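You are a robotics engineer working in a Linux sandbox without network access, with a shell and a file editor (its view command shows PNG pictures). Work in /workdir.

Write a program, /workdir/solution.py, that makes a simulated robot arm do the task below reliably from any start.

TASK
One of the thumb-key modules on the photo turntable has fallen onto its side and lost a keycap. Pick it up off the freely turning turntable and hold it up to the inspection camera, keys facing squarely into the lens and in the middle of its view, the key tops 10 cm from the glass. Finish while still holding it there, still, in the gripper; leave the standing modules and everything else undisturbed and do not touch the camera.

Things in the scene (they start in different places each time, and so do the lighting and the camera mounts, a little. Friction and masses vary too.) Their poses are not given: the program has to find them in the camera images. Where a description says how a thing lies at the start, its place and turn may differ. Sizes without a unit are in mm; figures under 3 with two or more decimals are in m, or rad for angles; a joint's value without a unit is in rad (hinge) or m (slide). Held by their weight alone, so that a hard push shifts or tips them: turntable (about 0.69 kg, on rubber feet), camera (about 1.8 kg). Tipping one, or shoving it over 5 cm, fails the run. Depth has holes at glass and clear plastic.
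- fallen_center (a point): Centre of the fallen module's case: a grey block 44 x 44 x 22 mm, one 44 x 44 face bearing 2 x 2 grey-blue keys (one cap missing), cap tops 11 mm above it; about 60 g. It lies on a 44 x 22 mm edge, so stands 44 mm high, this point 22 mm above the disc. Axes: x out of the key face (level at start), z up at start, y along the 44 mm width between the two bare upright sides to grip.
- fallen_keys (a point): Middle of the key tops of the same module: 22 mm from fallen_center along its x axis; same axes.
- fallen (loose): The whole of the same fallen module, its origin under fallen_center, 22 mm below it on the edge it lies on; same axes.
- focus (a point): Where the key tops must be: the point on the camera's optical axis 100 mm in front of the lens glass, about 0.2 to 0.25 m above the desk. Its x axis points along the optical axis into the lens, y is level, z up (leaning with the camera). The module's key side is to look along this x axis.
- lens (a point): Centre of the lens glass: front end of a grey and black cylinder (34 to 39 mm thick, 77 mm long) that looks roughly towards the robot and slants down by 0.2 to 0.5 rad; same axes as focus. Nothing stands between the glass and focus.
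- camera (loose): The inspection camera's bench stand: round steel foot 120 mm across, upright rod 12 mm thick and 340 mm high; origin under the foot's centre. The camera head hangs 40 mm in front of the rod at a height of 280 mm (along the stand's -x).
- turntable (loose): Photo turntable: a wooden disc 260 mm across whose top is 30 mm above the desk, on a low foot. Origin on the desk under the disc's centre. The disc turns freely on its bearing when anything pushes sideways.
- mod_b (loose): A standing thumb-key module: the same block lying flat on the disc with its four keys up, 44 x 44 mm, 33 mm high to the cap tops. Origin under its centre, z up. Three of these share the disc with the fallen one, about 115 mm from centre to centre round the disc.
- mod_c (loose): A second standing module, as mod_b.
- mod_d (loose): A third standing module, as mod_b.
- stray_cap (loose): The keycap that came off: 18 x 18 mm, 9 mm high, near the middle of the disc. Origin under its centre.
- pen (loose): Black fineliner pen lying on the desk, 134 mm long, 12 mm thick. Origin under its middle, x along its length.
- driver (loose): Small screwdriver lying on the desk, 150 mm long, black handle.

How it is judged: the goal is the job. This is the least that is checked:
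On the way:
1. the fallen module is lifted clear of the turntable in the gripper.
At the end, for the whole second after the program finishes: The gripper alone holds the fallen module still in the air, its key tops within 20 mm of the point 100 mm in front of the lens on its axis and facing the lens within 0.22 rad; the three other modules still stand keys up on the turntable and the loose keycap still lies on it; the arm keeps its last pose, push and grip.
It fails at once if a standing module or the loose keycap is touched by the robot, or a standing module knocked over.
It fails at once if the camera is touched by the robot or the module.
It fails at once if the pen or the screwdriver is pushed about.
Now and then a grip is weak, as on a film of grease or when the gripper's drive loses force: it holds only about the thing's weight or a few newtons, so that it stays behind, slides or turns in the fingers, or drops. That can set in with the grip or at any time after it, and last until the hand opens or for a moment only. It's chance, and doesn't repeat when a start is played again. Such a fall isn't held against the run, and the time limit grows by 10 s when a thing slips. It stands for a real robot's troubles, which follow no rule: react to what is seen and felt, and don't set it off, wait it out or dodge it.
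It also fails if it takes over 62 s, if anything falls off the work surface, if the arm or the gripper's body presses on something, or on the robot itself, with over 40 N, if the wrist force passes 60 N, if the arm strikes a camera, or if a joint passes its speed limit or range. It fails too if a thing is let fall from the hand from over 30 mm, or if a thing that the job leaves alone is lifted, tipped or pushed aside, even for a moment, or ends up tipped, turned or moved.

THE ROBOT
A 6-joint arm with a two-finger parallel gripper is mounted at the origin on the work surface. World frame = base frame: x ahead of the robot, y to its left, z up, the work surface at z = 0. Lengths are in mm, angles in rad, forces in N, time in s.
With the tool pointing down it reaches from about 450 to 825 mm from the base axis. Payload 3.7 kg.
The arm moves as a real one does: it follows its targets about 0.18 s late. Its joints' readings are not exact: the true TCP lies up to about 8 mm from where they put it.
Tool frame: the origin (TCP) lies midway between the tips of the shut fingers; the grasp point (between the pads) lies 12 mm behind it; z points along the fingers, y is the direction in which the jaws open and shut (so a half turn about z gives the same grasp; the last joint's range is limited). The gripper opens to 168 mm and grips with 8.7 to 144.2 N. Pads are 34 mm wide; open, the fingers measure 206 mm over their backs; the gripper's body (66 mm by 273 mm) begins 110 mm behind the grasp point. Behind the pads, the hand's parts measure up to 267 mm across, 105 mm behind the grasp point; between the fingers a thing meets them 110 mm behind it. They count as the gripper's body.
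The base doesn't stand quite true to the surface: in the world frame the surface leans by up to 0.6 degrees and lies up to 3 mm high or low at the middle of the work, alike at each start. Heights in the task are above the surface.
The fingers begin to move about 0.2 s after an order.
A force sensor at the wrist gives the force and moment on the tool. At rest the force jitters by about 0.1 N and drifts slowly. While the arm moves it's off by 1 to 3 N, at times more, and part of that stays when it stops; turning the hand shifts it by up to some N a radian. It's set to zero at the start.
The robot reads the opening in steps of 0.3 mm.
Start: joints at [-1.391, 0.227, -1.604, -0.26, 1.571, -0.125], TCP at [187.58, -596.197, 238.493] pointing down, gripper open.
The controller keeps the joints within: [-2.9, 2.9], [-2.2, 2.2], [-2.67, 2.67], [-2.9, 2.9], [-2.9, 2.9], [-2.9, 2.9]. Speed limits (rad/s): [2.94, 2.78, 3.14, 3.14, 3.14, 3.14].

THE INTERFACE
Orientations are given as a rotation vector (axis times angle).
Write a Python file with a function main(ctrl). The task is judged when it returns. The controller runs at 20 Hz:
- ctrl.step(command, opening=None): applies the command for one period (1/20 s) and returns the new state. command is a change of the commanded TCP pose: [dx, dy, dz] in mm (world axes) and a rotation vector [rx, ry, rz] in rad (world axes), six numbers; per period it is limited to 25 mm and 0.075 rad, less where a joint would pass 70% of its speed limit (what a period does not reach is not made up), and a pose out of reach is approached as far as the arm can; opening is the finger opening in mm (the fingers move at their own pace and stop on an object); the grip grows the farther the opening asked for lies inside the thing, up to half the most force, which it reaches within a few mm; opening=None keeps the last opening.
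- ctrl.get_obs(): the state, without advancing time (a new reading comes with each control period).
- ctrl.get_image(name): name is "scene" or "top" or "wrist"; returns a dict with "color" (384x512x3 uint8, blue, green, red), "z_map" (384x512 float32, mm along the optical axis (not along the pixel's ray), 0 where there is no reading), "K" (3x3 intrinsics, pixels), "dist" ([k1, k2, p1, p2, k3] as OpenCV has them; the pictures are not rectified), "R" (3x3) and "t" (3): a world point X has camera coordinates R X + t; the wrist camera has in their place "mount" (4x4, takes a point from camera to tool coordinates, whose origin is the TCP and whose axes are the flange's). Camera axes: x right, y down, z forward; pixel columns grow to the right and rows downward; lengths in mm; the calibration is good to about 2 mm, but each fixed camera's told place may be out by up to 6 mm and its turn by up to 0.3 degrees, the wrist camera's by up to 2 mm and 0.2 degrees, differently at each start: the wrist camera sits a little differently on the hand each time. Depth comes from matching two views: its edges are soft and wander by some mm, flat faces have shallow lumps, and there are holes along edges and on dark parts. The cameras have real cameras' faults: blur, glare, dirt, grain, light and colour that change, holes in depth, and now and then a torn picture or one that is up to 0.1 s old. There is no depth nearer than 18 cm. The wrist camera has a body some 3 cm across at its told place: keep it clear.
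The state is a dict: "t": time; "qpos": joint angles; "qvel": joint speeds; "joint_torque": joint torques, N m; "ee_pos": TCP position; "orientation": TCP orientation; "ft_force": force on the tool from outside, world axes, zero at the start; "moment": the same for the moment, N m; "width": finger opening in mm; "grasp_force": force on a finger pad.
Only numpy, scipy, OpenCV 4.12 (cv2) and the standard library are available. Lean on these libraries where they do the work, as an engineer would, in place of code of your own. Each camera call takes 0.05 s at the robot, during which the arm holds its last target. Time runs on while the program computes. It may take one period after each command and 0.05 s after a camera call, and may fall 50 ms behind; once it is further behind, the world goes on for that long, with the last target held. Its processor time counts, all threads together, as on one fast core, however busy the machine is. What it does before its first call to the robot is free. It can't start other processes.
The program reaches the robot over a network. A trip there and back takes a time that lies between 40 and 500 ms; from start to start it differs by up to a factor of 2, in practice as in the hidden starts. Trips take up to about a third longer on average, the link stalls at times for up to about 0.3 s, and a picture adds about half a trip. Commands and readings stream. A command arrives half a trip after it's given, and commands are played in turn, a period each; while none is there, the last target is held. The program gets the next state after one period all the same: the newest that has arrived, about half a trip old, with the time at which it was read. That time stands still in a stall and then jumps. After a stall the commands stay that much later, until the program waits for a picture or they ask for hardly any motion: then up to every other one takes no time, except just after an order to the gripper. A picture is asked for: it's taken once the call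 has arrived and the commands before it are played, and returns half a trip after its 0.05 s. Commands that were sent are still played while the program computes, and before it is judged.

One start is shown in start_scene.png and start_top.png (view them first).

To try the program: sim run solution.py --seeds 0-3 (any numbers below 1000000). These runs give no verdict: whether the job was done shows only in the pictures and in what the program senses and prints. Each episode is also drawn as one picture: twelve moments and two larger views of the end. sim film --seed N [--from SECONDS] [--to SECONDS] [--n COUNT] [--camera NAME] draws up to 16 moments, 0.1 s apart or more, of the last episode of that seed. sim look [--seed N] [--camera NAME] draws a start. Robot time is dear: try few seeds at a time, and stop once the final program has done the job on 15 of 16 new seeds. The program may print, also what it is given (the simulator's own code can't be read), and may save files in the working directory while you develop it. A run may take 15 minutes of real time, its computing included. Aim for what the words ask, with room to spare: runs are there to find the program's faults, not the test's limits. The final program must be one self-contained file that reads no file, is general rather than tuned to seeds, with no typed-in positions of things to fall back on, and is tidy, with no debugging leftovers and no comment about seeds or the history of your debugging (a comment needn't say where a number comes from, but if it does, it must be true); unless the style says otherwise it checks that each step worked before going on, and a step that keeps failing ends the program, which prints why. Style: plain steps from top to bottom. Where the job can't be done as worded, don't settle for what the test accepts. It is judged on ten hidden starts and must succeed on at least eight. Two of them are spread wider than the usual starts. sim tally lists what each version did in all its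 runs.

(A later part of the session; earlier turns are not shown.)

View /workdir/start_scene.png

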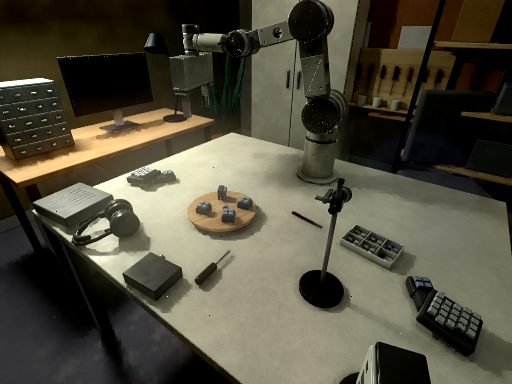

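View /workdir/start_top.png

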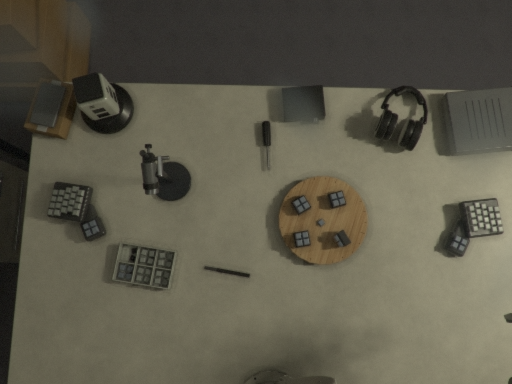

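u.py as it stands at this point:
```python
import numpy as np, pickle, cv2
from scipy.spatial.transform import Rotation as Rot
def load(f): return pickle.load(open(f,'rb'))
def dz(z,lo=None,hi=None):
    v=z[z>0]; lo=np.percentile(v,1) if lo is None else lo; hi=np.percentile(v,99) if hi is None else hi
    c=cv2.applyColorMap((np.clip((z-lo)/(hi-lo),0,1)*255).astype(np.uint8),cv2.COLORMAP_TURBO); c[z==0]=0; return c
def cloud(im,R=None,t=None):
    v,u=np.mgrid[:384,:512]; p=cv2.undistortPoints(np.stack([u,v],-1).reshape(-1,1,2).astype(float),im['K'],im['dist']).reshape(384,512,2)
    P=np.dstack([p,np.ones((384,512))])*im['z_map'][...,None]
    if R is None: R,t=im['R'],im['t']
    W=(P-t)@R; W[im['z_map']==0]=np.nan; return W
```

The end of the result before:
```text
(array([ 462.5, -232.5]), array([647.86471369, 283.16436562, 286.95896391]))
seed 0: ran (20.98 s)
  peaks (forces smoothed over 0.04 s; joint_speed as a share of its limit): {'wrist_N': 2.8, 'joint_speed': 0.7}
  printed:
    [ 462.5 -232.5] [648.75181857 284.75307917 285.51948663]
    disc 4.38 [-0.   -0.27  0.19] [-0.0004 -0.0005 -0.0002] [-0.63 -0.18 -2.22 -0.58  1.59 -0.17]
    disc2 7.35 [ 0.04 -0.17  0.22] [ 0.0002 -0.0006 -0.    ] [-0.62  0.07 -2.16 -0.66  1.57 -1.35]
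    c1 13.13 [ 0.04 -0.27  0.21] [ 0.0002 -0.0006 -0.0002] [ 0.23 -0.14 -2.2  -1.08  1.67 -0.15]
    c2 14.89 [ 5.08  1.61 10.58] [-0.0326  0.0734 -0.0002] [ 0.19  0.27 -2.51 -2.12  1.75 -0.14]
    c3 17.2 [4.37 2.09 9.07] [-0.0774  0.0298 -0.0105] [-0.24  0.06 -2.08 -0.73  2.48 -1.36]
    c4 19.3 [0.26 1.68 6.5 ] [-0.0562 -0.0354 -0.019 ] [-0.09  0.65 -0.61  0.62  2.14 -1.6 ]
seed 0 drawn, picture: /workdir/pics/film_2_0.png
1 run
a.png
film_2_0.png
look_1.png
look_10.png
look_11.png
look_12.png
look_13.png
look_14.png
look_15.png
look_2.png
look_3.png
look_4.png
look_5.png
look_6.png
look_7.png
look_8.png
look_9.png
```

```bash
cd /workdir; python3 -c "
from u import *
d=load('data/e0.pkl')
r=[np.hstack([v['color'],dz(v['z_map'],200,600)]) for v in d['views']]
cv2.imwrite('pics/a.png',np.hstack([np.vstack(r[:3]),np.vstack(r[3:])]))
t=[cv2.imread(f'pics/look_{i}.png') for i in range(4,16)]
print(t[0].shape)
t=[cv2.resize(x[90:340,90:430],None,fx=1.5,fy=1.5,interpolation=cv2.INTER_CUBIC) for x in t]
cv2.imwrite('pics/b.png',np.vstack([np.hstack(t[i:i+4]) for i in (0,4,8)]))
"
```

View /workdir/pics/a.png

View /workdir/pics/b.png

View /workdir/pics/film_2_0.png

```text
(384, 512, 3)
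```

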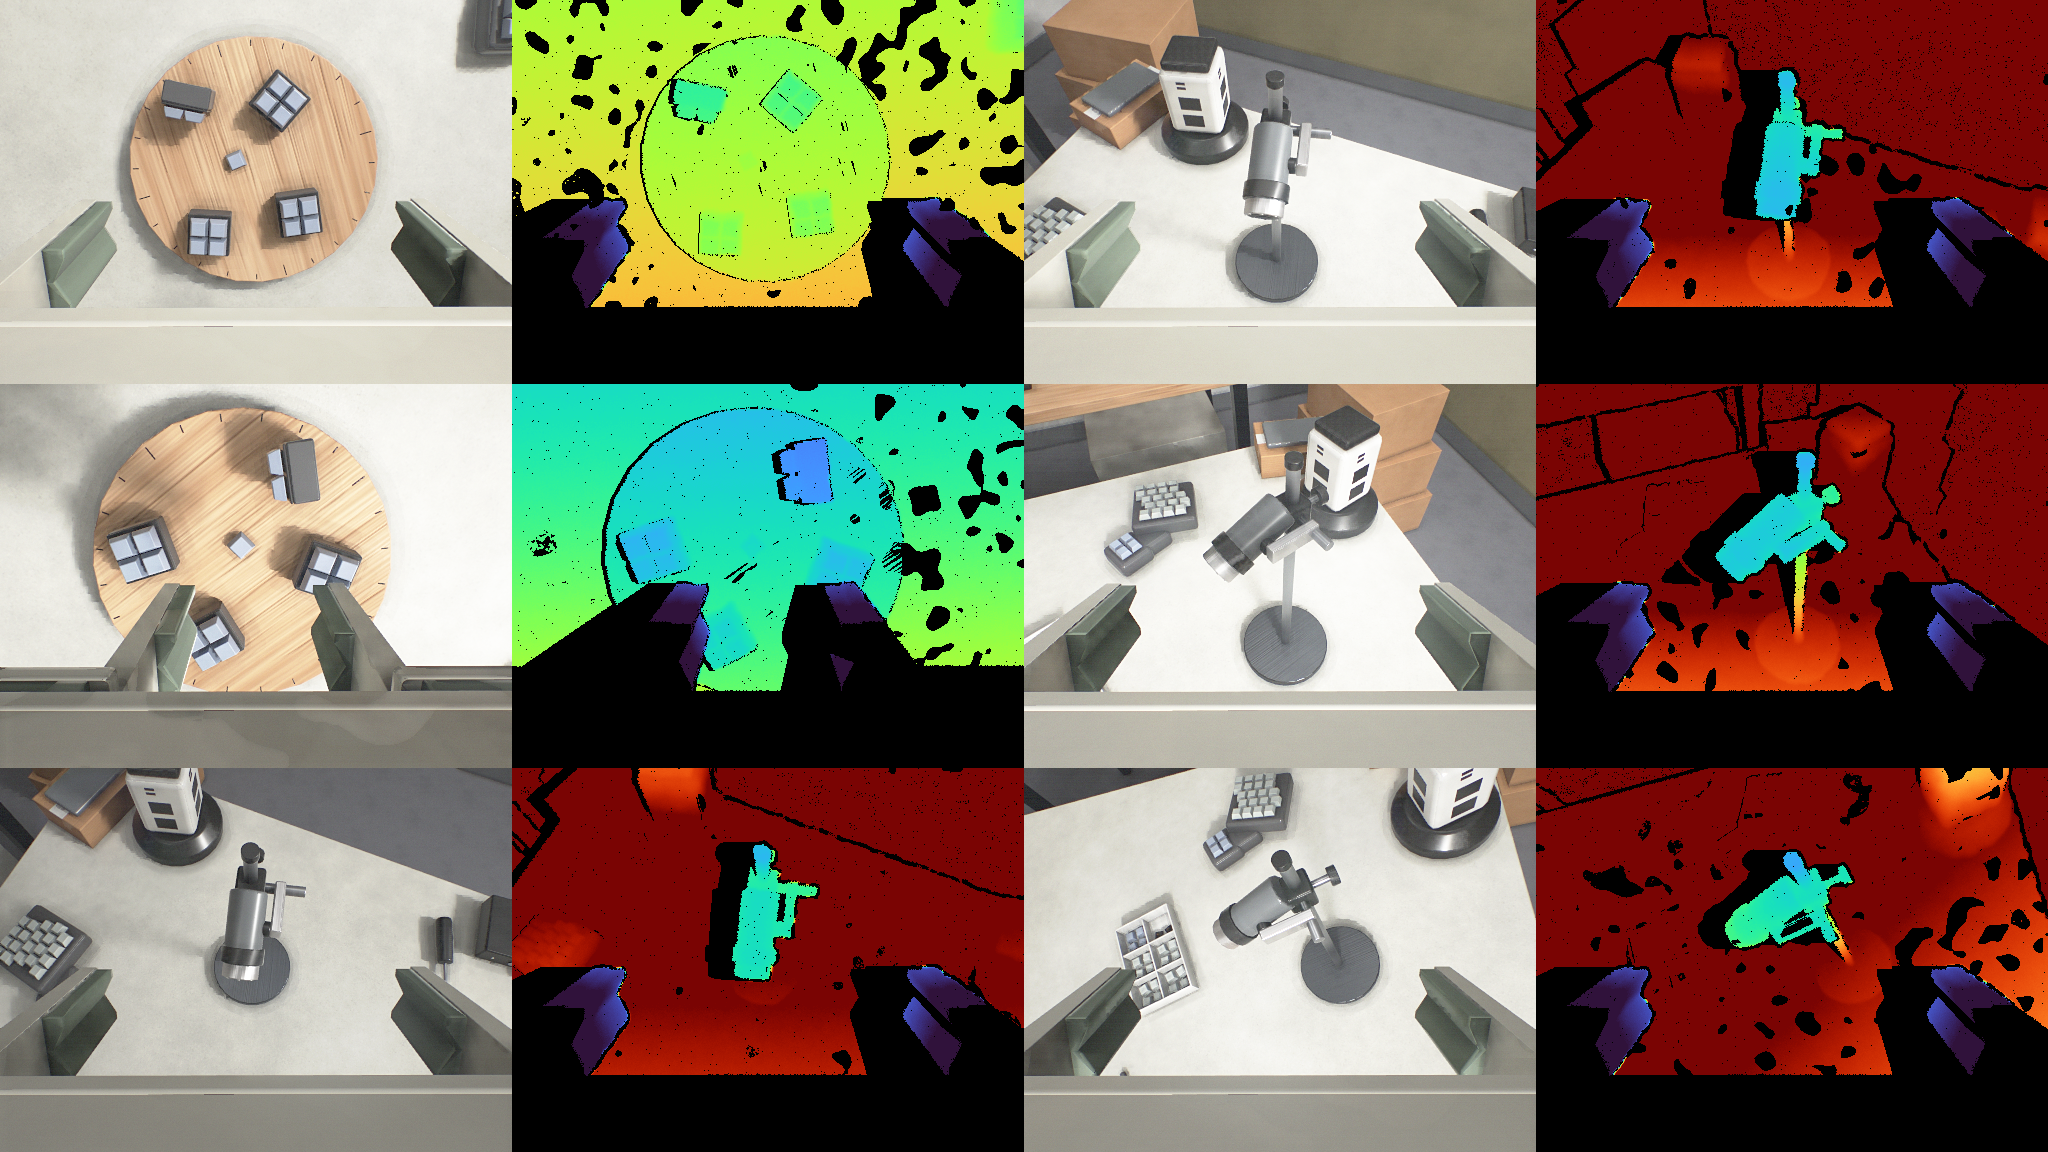

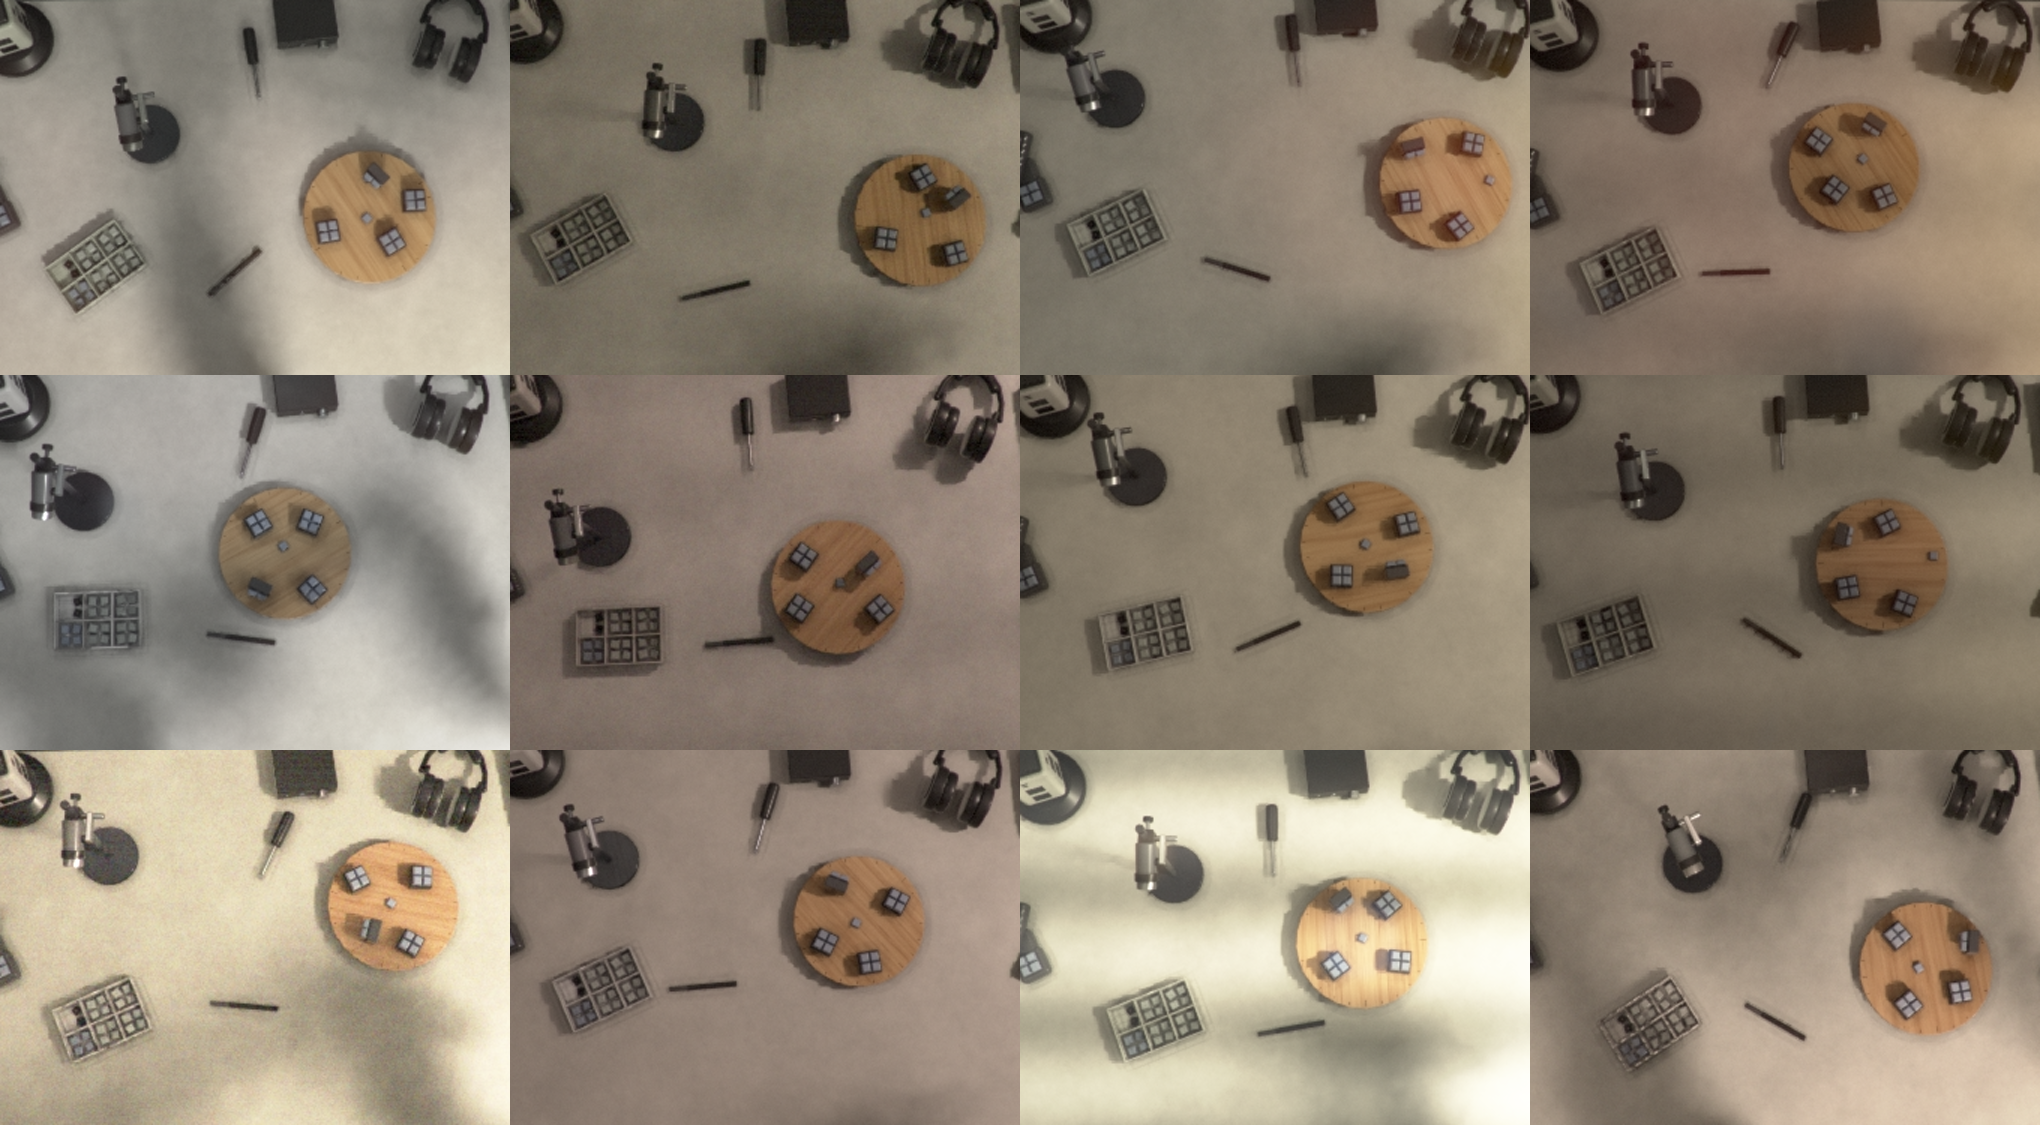

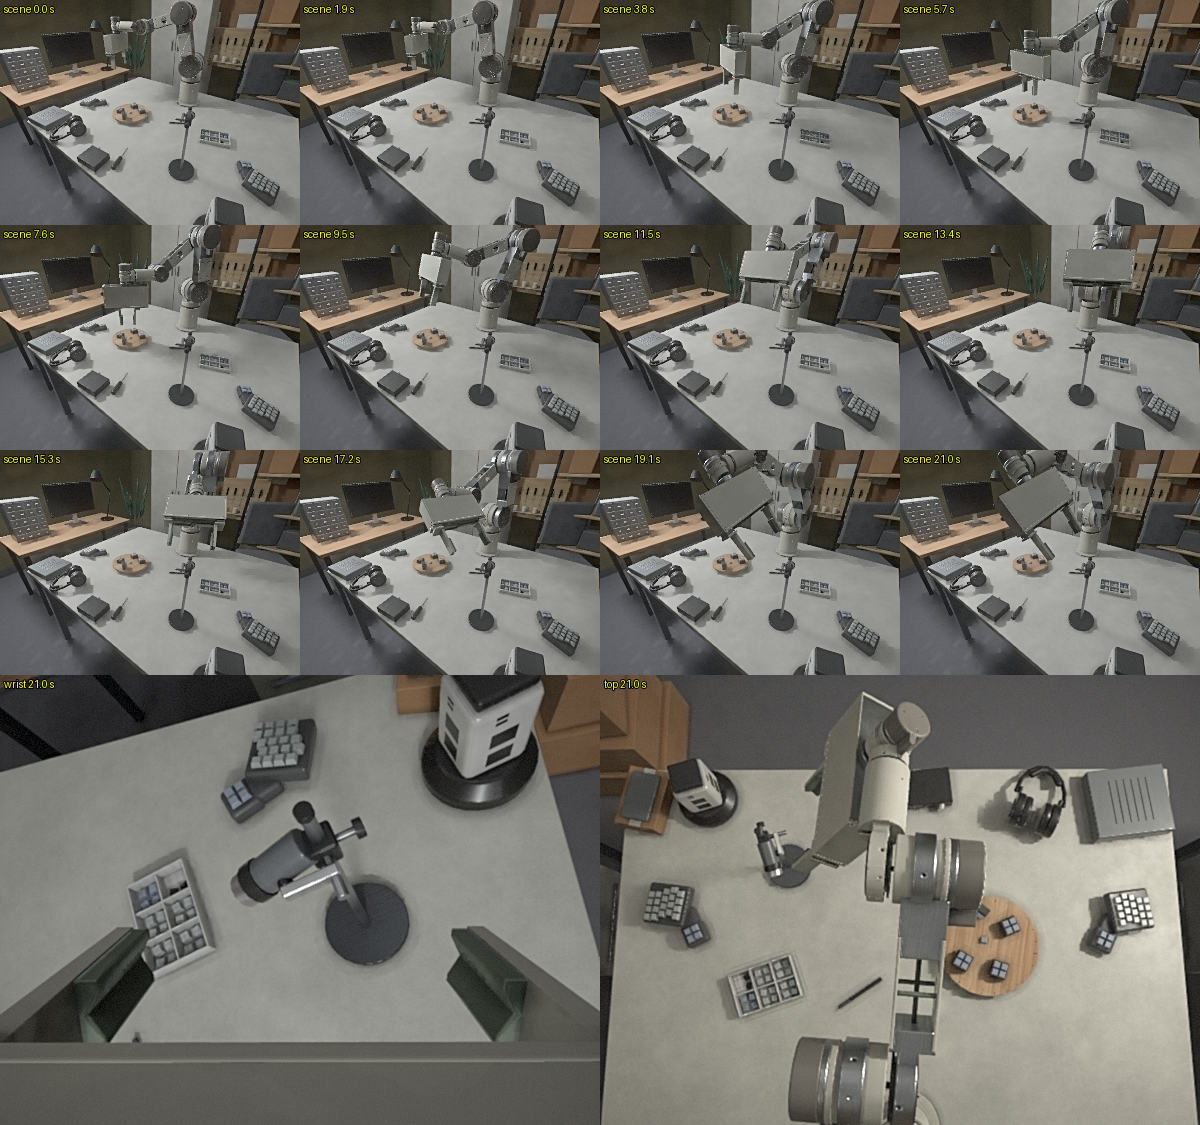

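```bash
cd /workdir; cat > kin.py <<'E'
from u import *
from scipy.optimize import least_squares
np.set_printoptions(precision=3,suppress=True,linewidth=150)
d=load('data/e0.pkl'); L=d['log'][::3]
Q=np.array([o['qpos'] for o in L]); P=np.array([o['ee_pos'] for o in L]); R=Rot.from_rotvec([o['orientation'] for o in L])
def fk(x,Q):
    ax=x[:18].reshape(6,3); pt=x[18:36].reshape(6,3); p=np.tile(x[36:39],(len(Q),1)); r=Rot.from_rotvec(np.tile(x[39:42],(len(Q),1)))
    for i in range(5,-1,-1):
        a=ax[i]/np.linalg.norm(ax[i]); e=Rot.from_rotvec(Q[:,i,None]*a); p=e.apply(p-pt[i])+pt[i]; r=e*r
    return p,r
def res(x):
    p,r=fk(x,Q); ax=x[:18].reshape(6,3); pt=x[18:36].reshape(6,3)
    return np.r_[(p-P).ravel(),300*(r*R.inv()).as_rotvec().ravel(),10*(np.linalg.norm(ax,axis=1)-1),(ax*pt).sum(1)]
best=None
for s5 in (1,-1):
  for a6 in ([0,1,0],[0,-1,0]):
    x=np.r_[0,0,1, 0,1,0, 0,-1,0, 0,1,0, 0,0,s5, a6, 0,0,0, 0,0,250, 0,0,650, 0,0,1000, 0,80,0, 0,0,1100, 0,300,1100, 1,1,1.]
    s=least_squares(res,x,x_scale='jac',max_nfev=80); print(s.cost)
    if best is None or s.cost<best.cost: best=s
x=best.x; print(x[:18].reshape(6,3),x[18:36].reshape(6,3),x[36:39],Rot.from_rotvec(x[39:]).as_matrix(),np.abs(best.fun).max(),sep='\n')
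t=np.array([o['t'] for o in d['log']]); print(np.diff(t)[:150])
E
python3 kin.py
cat > v.py <<'E'
from u import *
def wc(v):
    o=v['obs']; R=Rot.from_rotvec(o['orientation']).as_matrix(); M=v['mount']
    Rc=R@M[:3,:3]; c=o['ee_pos']+R@M[:3,3]; return cloud(v,Rc.T,-Rc.T@c)
def plot(sets,lim,s=4,cols=None):
    (x0,x1),(y0,y1)=lim; im=np.full((int((y1-y0)*s),int((x1-x0)*s),3),255,np.uint8)
    for g in range(int(np.ceil(x0/10))*10,int(x1),10): im[:,int((g-x0)*s)]=150 if g==0 else 225
    for g in range(int(np.ceil(y0/10))*10+10,int(y1),10): im[int((y1-g)*s)]=150 if g==0 else 225
    cs=[(255,0,0),(0,160,0),(0,0,255),(0,0,0),(200,0,200),(0,180,200)]
    for k,p in enumerate(sets):
        u=((p[:,0]-x0)*s).astype(int); v=((y1-p[:,1])*s).astype(int); ok=(u>=0)&(u<im.shape[1]-1)&(v>=0)&(v<im.shape[0]-1)
        for a in (0,1):
            for b in (0,1): im[v[ok]+a,u[ok]+b]=cs[k%6] if cols is None else cols[k][ok]
    return im
E
python3 -c "
from v import *
d=load('data/e0.pkl'); h=d['head']
S=[]
for v in d['views'][2:]:
    W=wc(v).reshape(-1,3)-h; S.append(W[np.linalg.norm(W,axis=1)<95])
a=np.hstack([plot([s[:,[0,1]] for s in S],((-80,90),(-70,80))),plot([s[:,[0,2]] for s in S],((-80,90),(-70,80)))])
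cr=[cv2.resize(v['color'][50:240,180:350],None,fx=4,fy=4,interpolation=cv2.INTER_CUBIC) for v in d['views'][3:5]]
cv2.imwrite('pics/a.png',np.vstack([a,np.hstack(cr)]))
# fingers in tool frame
S=[]
for v in d['views'][:2]:
    M=v['mount']; W=cloud(v,M[:3,:3].T,-M[:3,:3].T@M[:3,3]).reshape(-1,3); S.append(W[W[:,2]<20]); print(v['obs']['width'])
a=np.vstack([plot([s[:,[1,2]]*[1,-1] for s in S],((-120,120),(-10,60)),6),plot([s[:,[1,0]] for s in S],((-120,120),(-30,30)),6)])
v=d['views'][1]
b=cv2.resize(v['color'][30:310,80:440],None,fx=4,fy=4,interpolation=cv2.INTER_CUBIC)
cv2.imwrite('pics/b.png',np.vstack([a,b]))
"
```

View /workdir/pics/a.png

View /workdir/pics/b.png

```text
1.4204406291799851e-21
3.630293751981076e-24
3980.276988590697
139.90883535698572
[[ 0.  0.  1.]
 [ 0.  1. -0.]
 [-0. -1.  0.]
 [ 0.  1. -0.]
 [ 0. -0.  1.]
 [ 0. -1.  0.]]
[[  -0.     -0.      0.  ]
 [  -0.      0.    309.58]
 [  -0.      0.    644.18]
 [   0.      0.    969.92]
 [   0.     78.      0.  ]
 [   0.      0.   1200.08]]
[   0.   -235.39 1200.08]
[[ 0. -1. -0.]
 [ 0.  0. -1.]
 [ 1.  0.  0.]]
3.979039320256561e-13
[0.067 0.033 0.075 0.025 0.05  0.05  0.067 0.058 0.05  0.033 0.042 0.067 0.058 0.033 0.067 0.05  0.025 0.075 0.025 0.05  0.058 0.058 0.05  0.025
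 0.042 0.083 0.025 0.075 0.025 0.042 0.083 0.058 0.017 0.083 0.05  0.042 0.042 0.058 0.05  0.058 0.042 0.042 0.058 0.042 0.058 0.05  0.025 0.083
 0.05  0.042 0.058 0.733 0.033 0.075 0.058 0.05  0.042 0.05  0.042 0.05  0.033 0.05  0.075 0.058 0.042 0.058 0.05  0.042 0.05  0.058 0.05  0.05
 0.042 0.05  0.042 0.067 0.05  0.042 0.05  0.033 0.075 0.033 0.058 0.05  0.058 0.05  0.05  0.05  0.042 0.042 0.058 0.05  0.058 0.05  0.05  0.05
 0.783 0.05  0.05  0.05  0.033 0.067 0.05  0.05  0.05  0.025 0.05  0.075 0.05  0.017 0.083 0.042 0.05  0.033 0.067 0.05  0.058 0.042 0.05  0.033
 0.075 0.05  0.05  0.05  0.025 0.075 0.042 0.058 0.042 0.042 0.067 0.042 0.058 0.05  0.05  0.033 0.042 0.05  0.017 0.108 0.033 0.067 0.05  0.042
 0.017 0.092 0.033 0.058 0.058 0.05 ]
167.929
69.99600000000001
```

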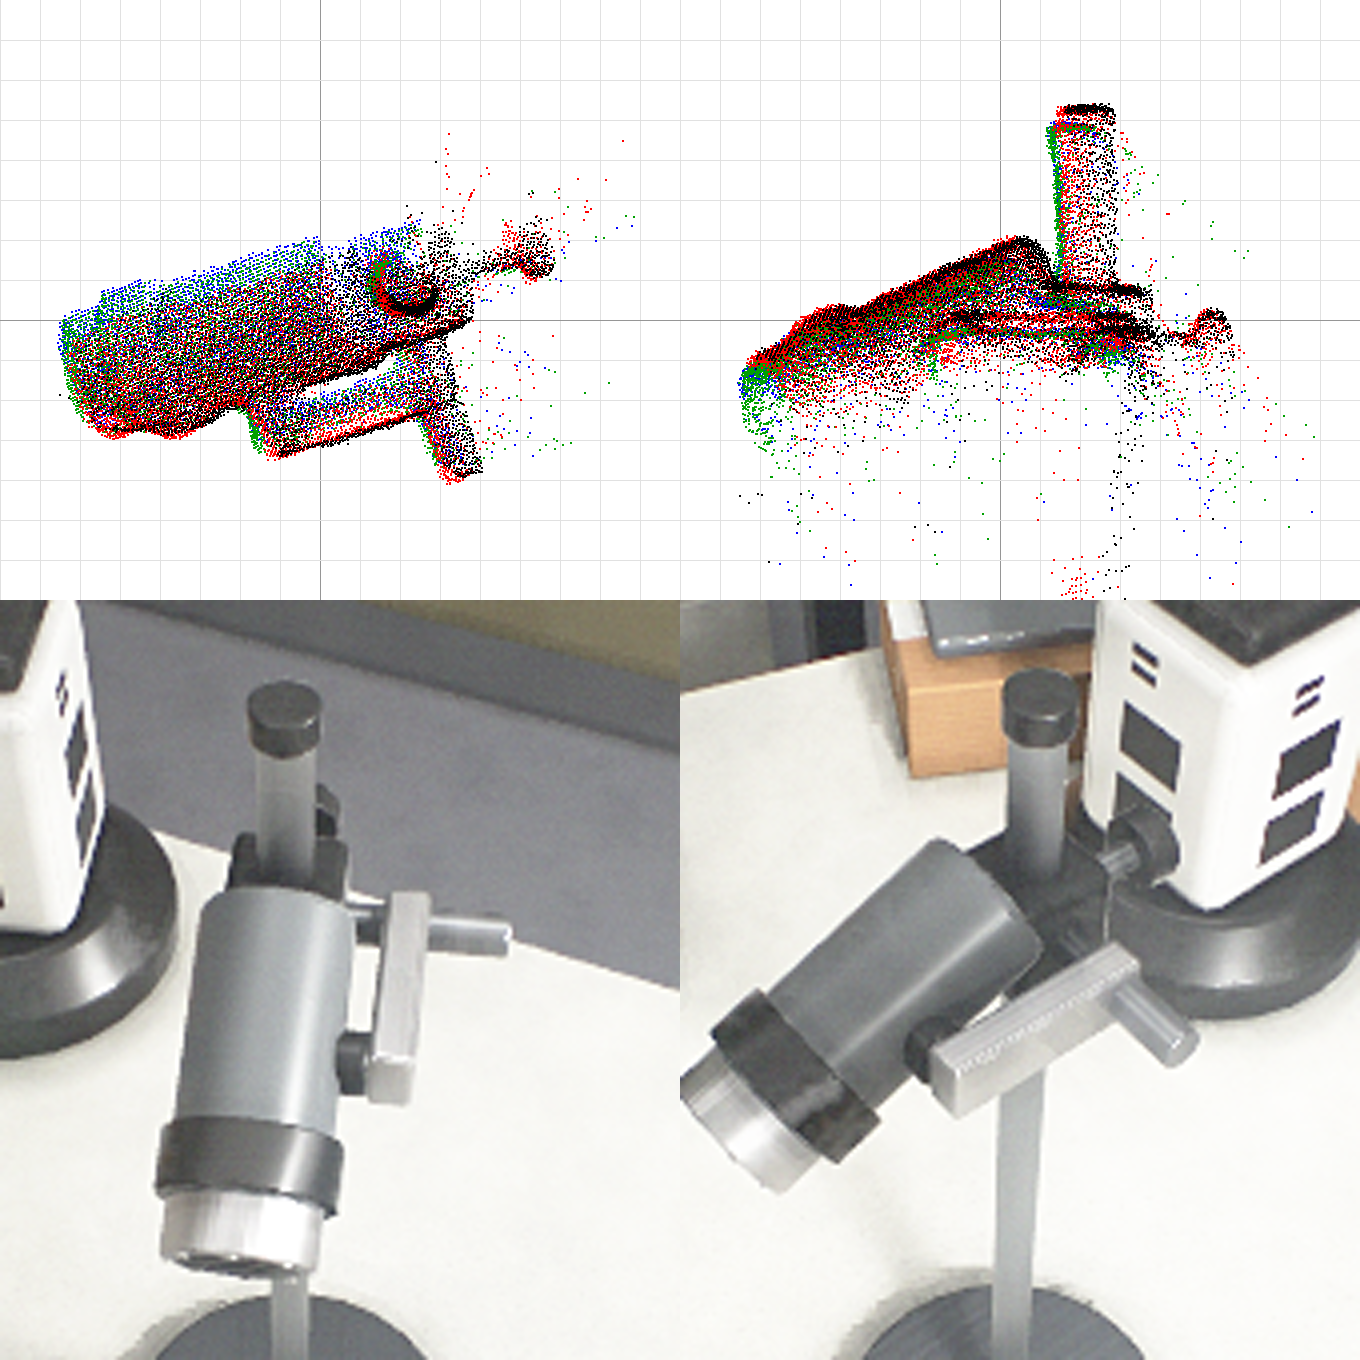

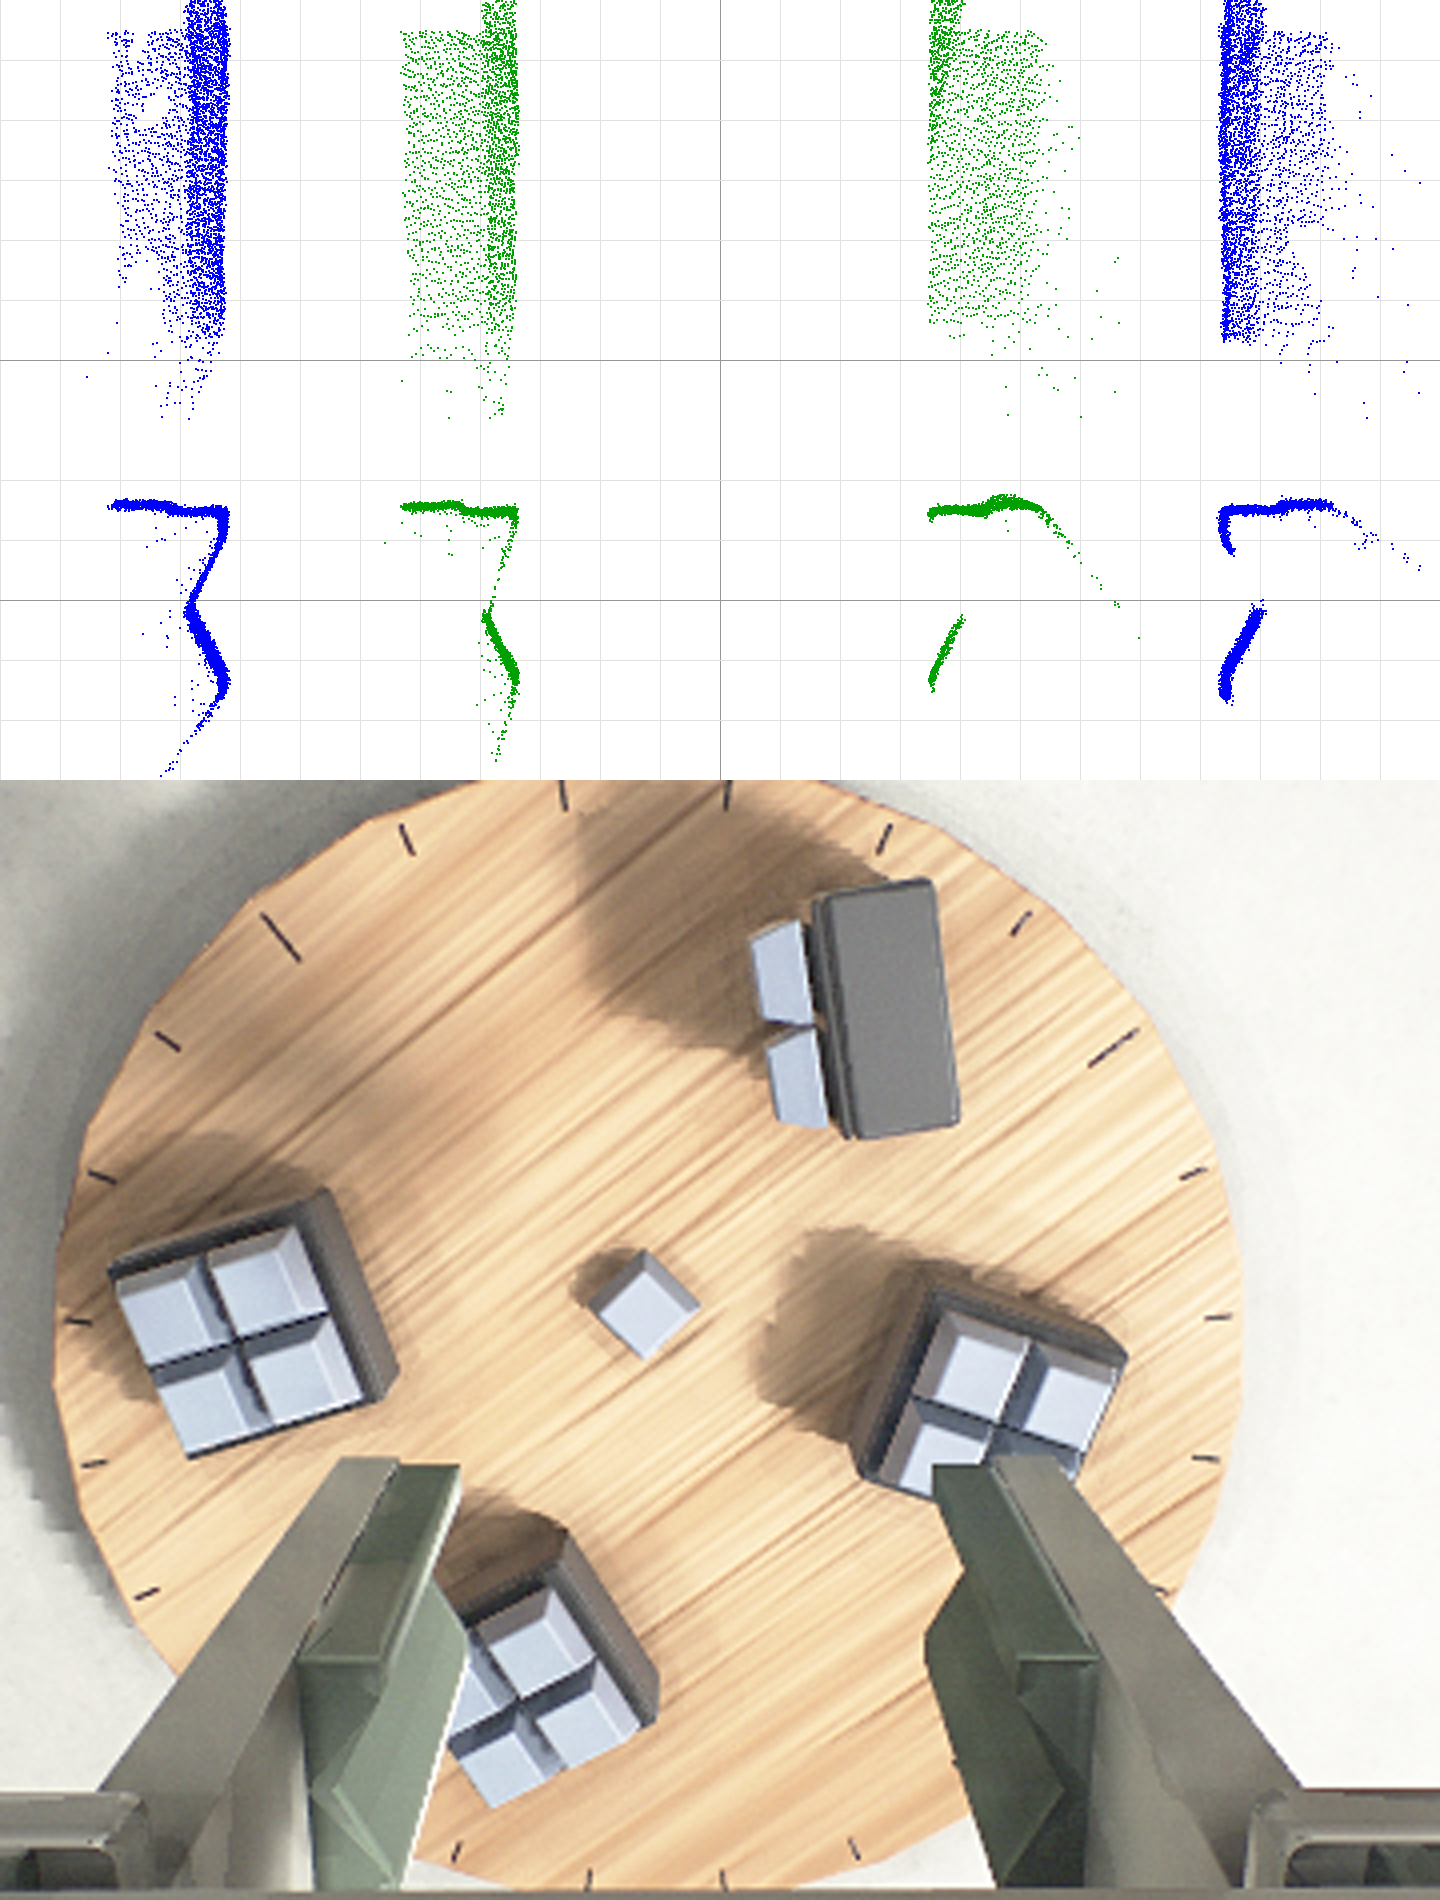

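```bash
cd /workdir; cat > t1.py <<'E'
from v import *
from scipy.optimize import least_squares
np.set_printoptions(precision=3,suppress=True,linewidth=150)
d=load('data/e0.pkl'); h=d['head']
S=[];T=[]
for v in d['views'][2:]:
    z=v['z_map']; k=np.ones((3,3)); good=(cv2.dilate(z,k)-cv2.erode(z,k))<8
    W=wc(v)[good&(z>0)]-h; W=W[np.linalg.norm(W,axis=1)<95]
    def loc(x): 
        R=Rot.from_euler('ZY',[x[3],-x[4]]); return R.inv().apply(W-x[:3])
    def f(x):
        L=loc(x); r=np.hypot(L[:,1],L[:,2]); return np.where((L[:,0]>-15)&(L[:,0]<20),r-17,3)
    x=np.array([-20,-5,-4,.29,.4])
    for it in range(3):
        L=loc(x); m=(L[:,0]>-14)&(L[:,0]<20)&(abs(np.hypot(L[:,1],L[:,2])-17)<4)
        x=least_squares(lambda x:np.r_[np.hypot(*loc(x)[m,1:].T)-17,10*(x[0]+20)],x,loss='soft_l1').x
    top=W[W[:,2]>25]; rod=least_squares(lambda c:np.hypot(*(top[:,:2]-c).T)-6,top[:,:2].mean(0)+[3,0],loss='soft_l1').x
    print(x,rod,np.hypot(*(rod-x[:2])),np.arctan2(*(rod-x[:2])[::-1]),np.percentile(top[:,2],95)-x[2])
    L=loc(x); S.append(np.c_[L[:,0],np.hypot(L[:,1],L[:,2])][L[:,1]>-16]); T.append(L[:,[0,2]][abs(L[:,1])<5])
cv2.imwrite('pics/a.png',np.vstack([plot(S,((-60,60),(0,30)),12),plot(T,((-60,60),(-25,30)),12)]))
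# module
S=[]
for v in d['views'][:2]:
    z=v['z_map']; k=np.ones((3,3)); good=(cv2.dilate(z,k)-cv2.erode(z,k))<8
    W=wc(v)[good&(z>0)]; W=W[np.linalg.norm(W[:,:2]-d['disc'],axis=1)<125]; z0=np.median(W[:,2]); print(z0)
    W=W[W[:,2]<100]; W[:,2]-=z0
    c=np.median(W[W[:,2]>40],0); print(c); c=np.array([c[0]//10*10,c[1]//10*10,0]); W=W[np.linalg.norm((W-c)[:,:2],axis=1)<45]-c
    cols=dz(W[:,2][None]+100,100,150)[0]
    S.append(np.hstack([plot([W[:,:2]],((-40,40),(-40,40)),9,[cols]),plot([np.c_[W[:,:2]@[.83,-.55],W[:,2]]],((-40,40),(-20,60)),9,[cols])]))
cv2.imwrite('pics/b.png',np.vstack(S))
E
python3 t1.py
```

View /workdir/pics/a.png

View /workdir/pics/b.png

```text
[-20.     -1.155 -11.346   0.299   0.392] [19.647  9.913] 41.16261844886918 0.2722487429143999 60.625474946794185
[-20.     -1.953 -11.486   0.295   0.392] [19.496  9.114] 41.016837966612336 0.273209347019071 60.100305370222074
[-20.     -3.631  -8.584   0.293   0.398] [21.155  7.85 ] 42.72608885286723 0.2720601328599513 61.715062099184365
[-20.     -3.87   -8.801   0.292   0.402] [23.838  8.72 ] 45.610698675073365 0.2796771367845083 62.48566881402072
26.53908172290953
[ 539.423 -204.545   43.117]
26.980183302755307
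[ 541.34  -205.296   42.866]
```

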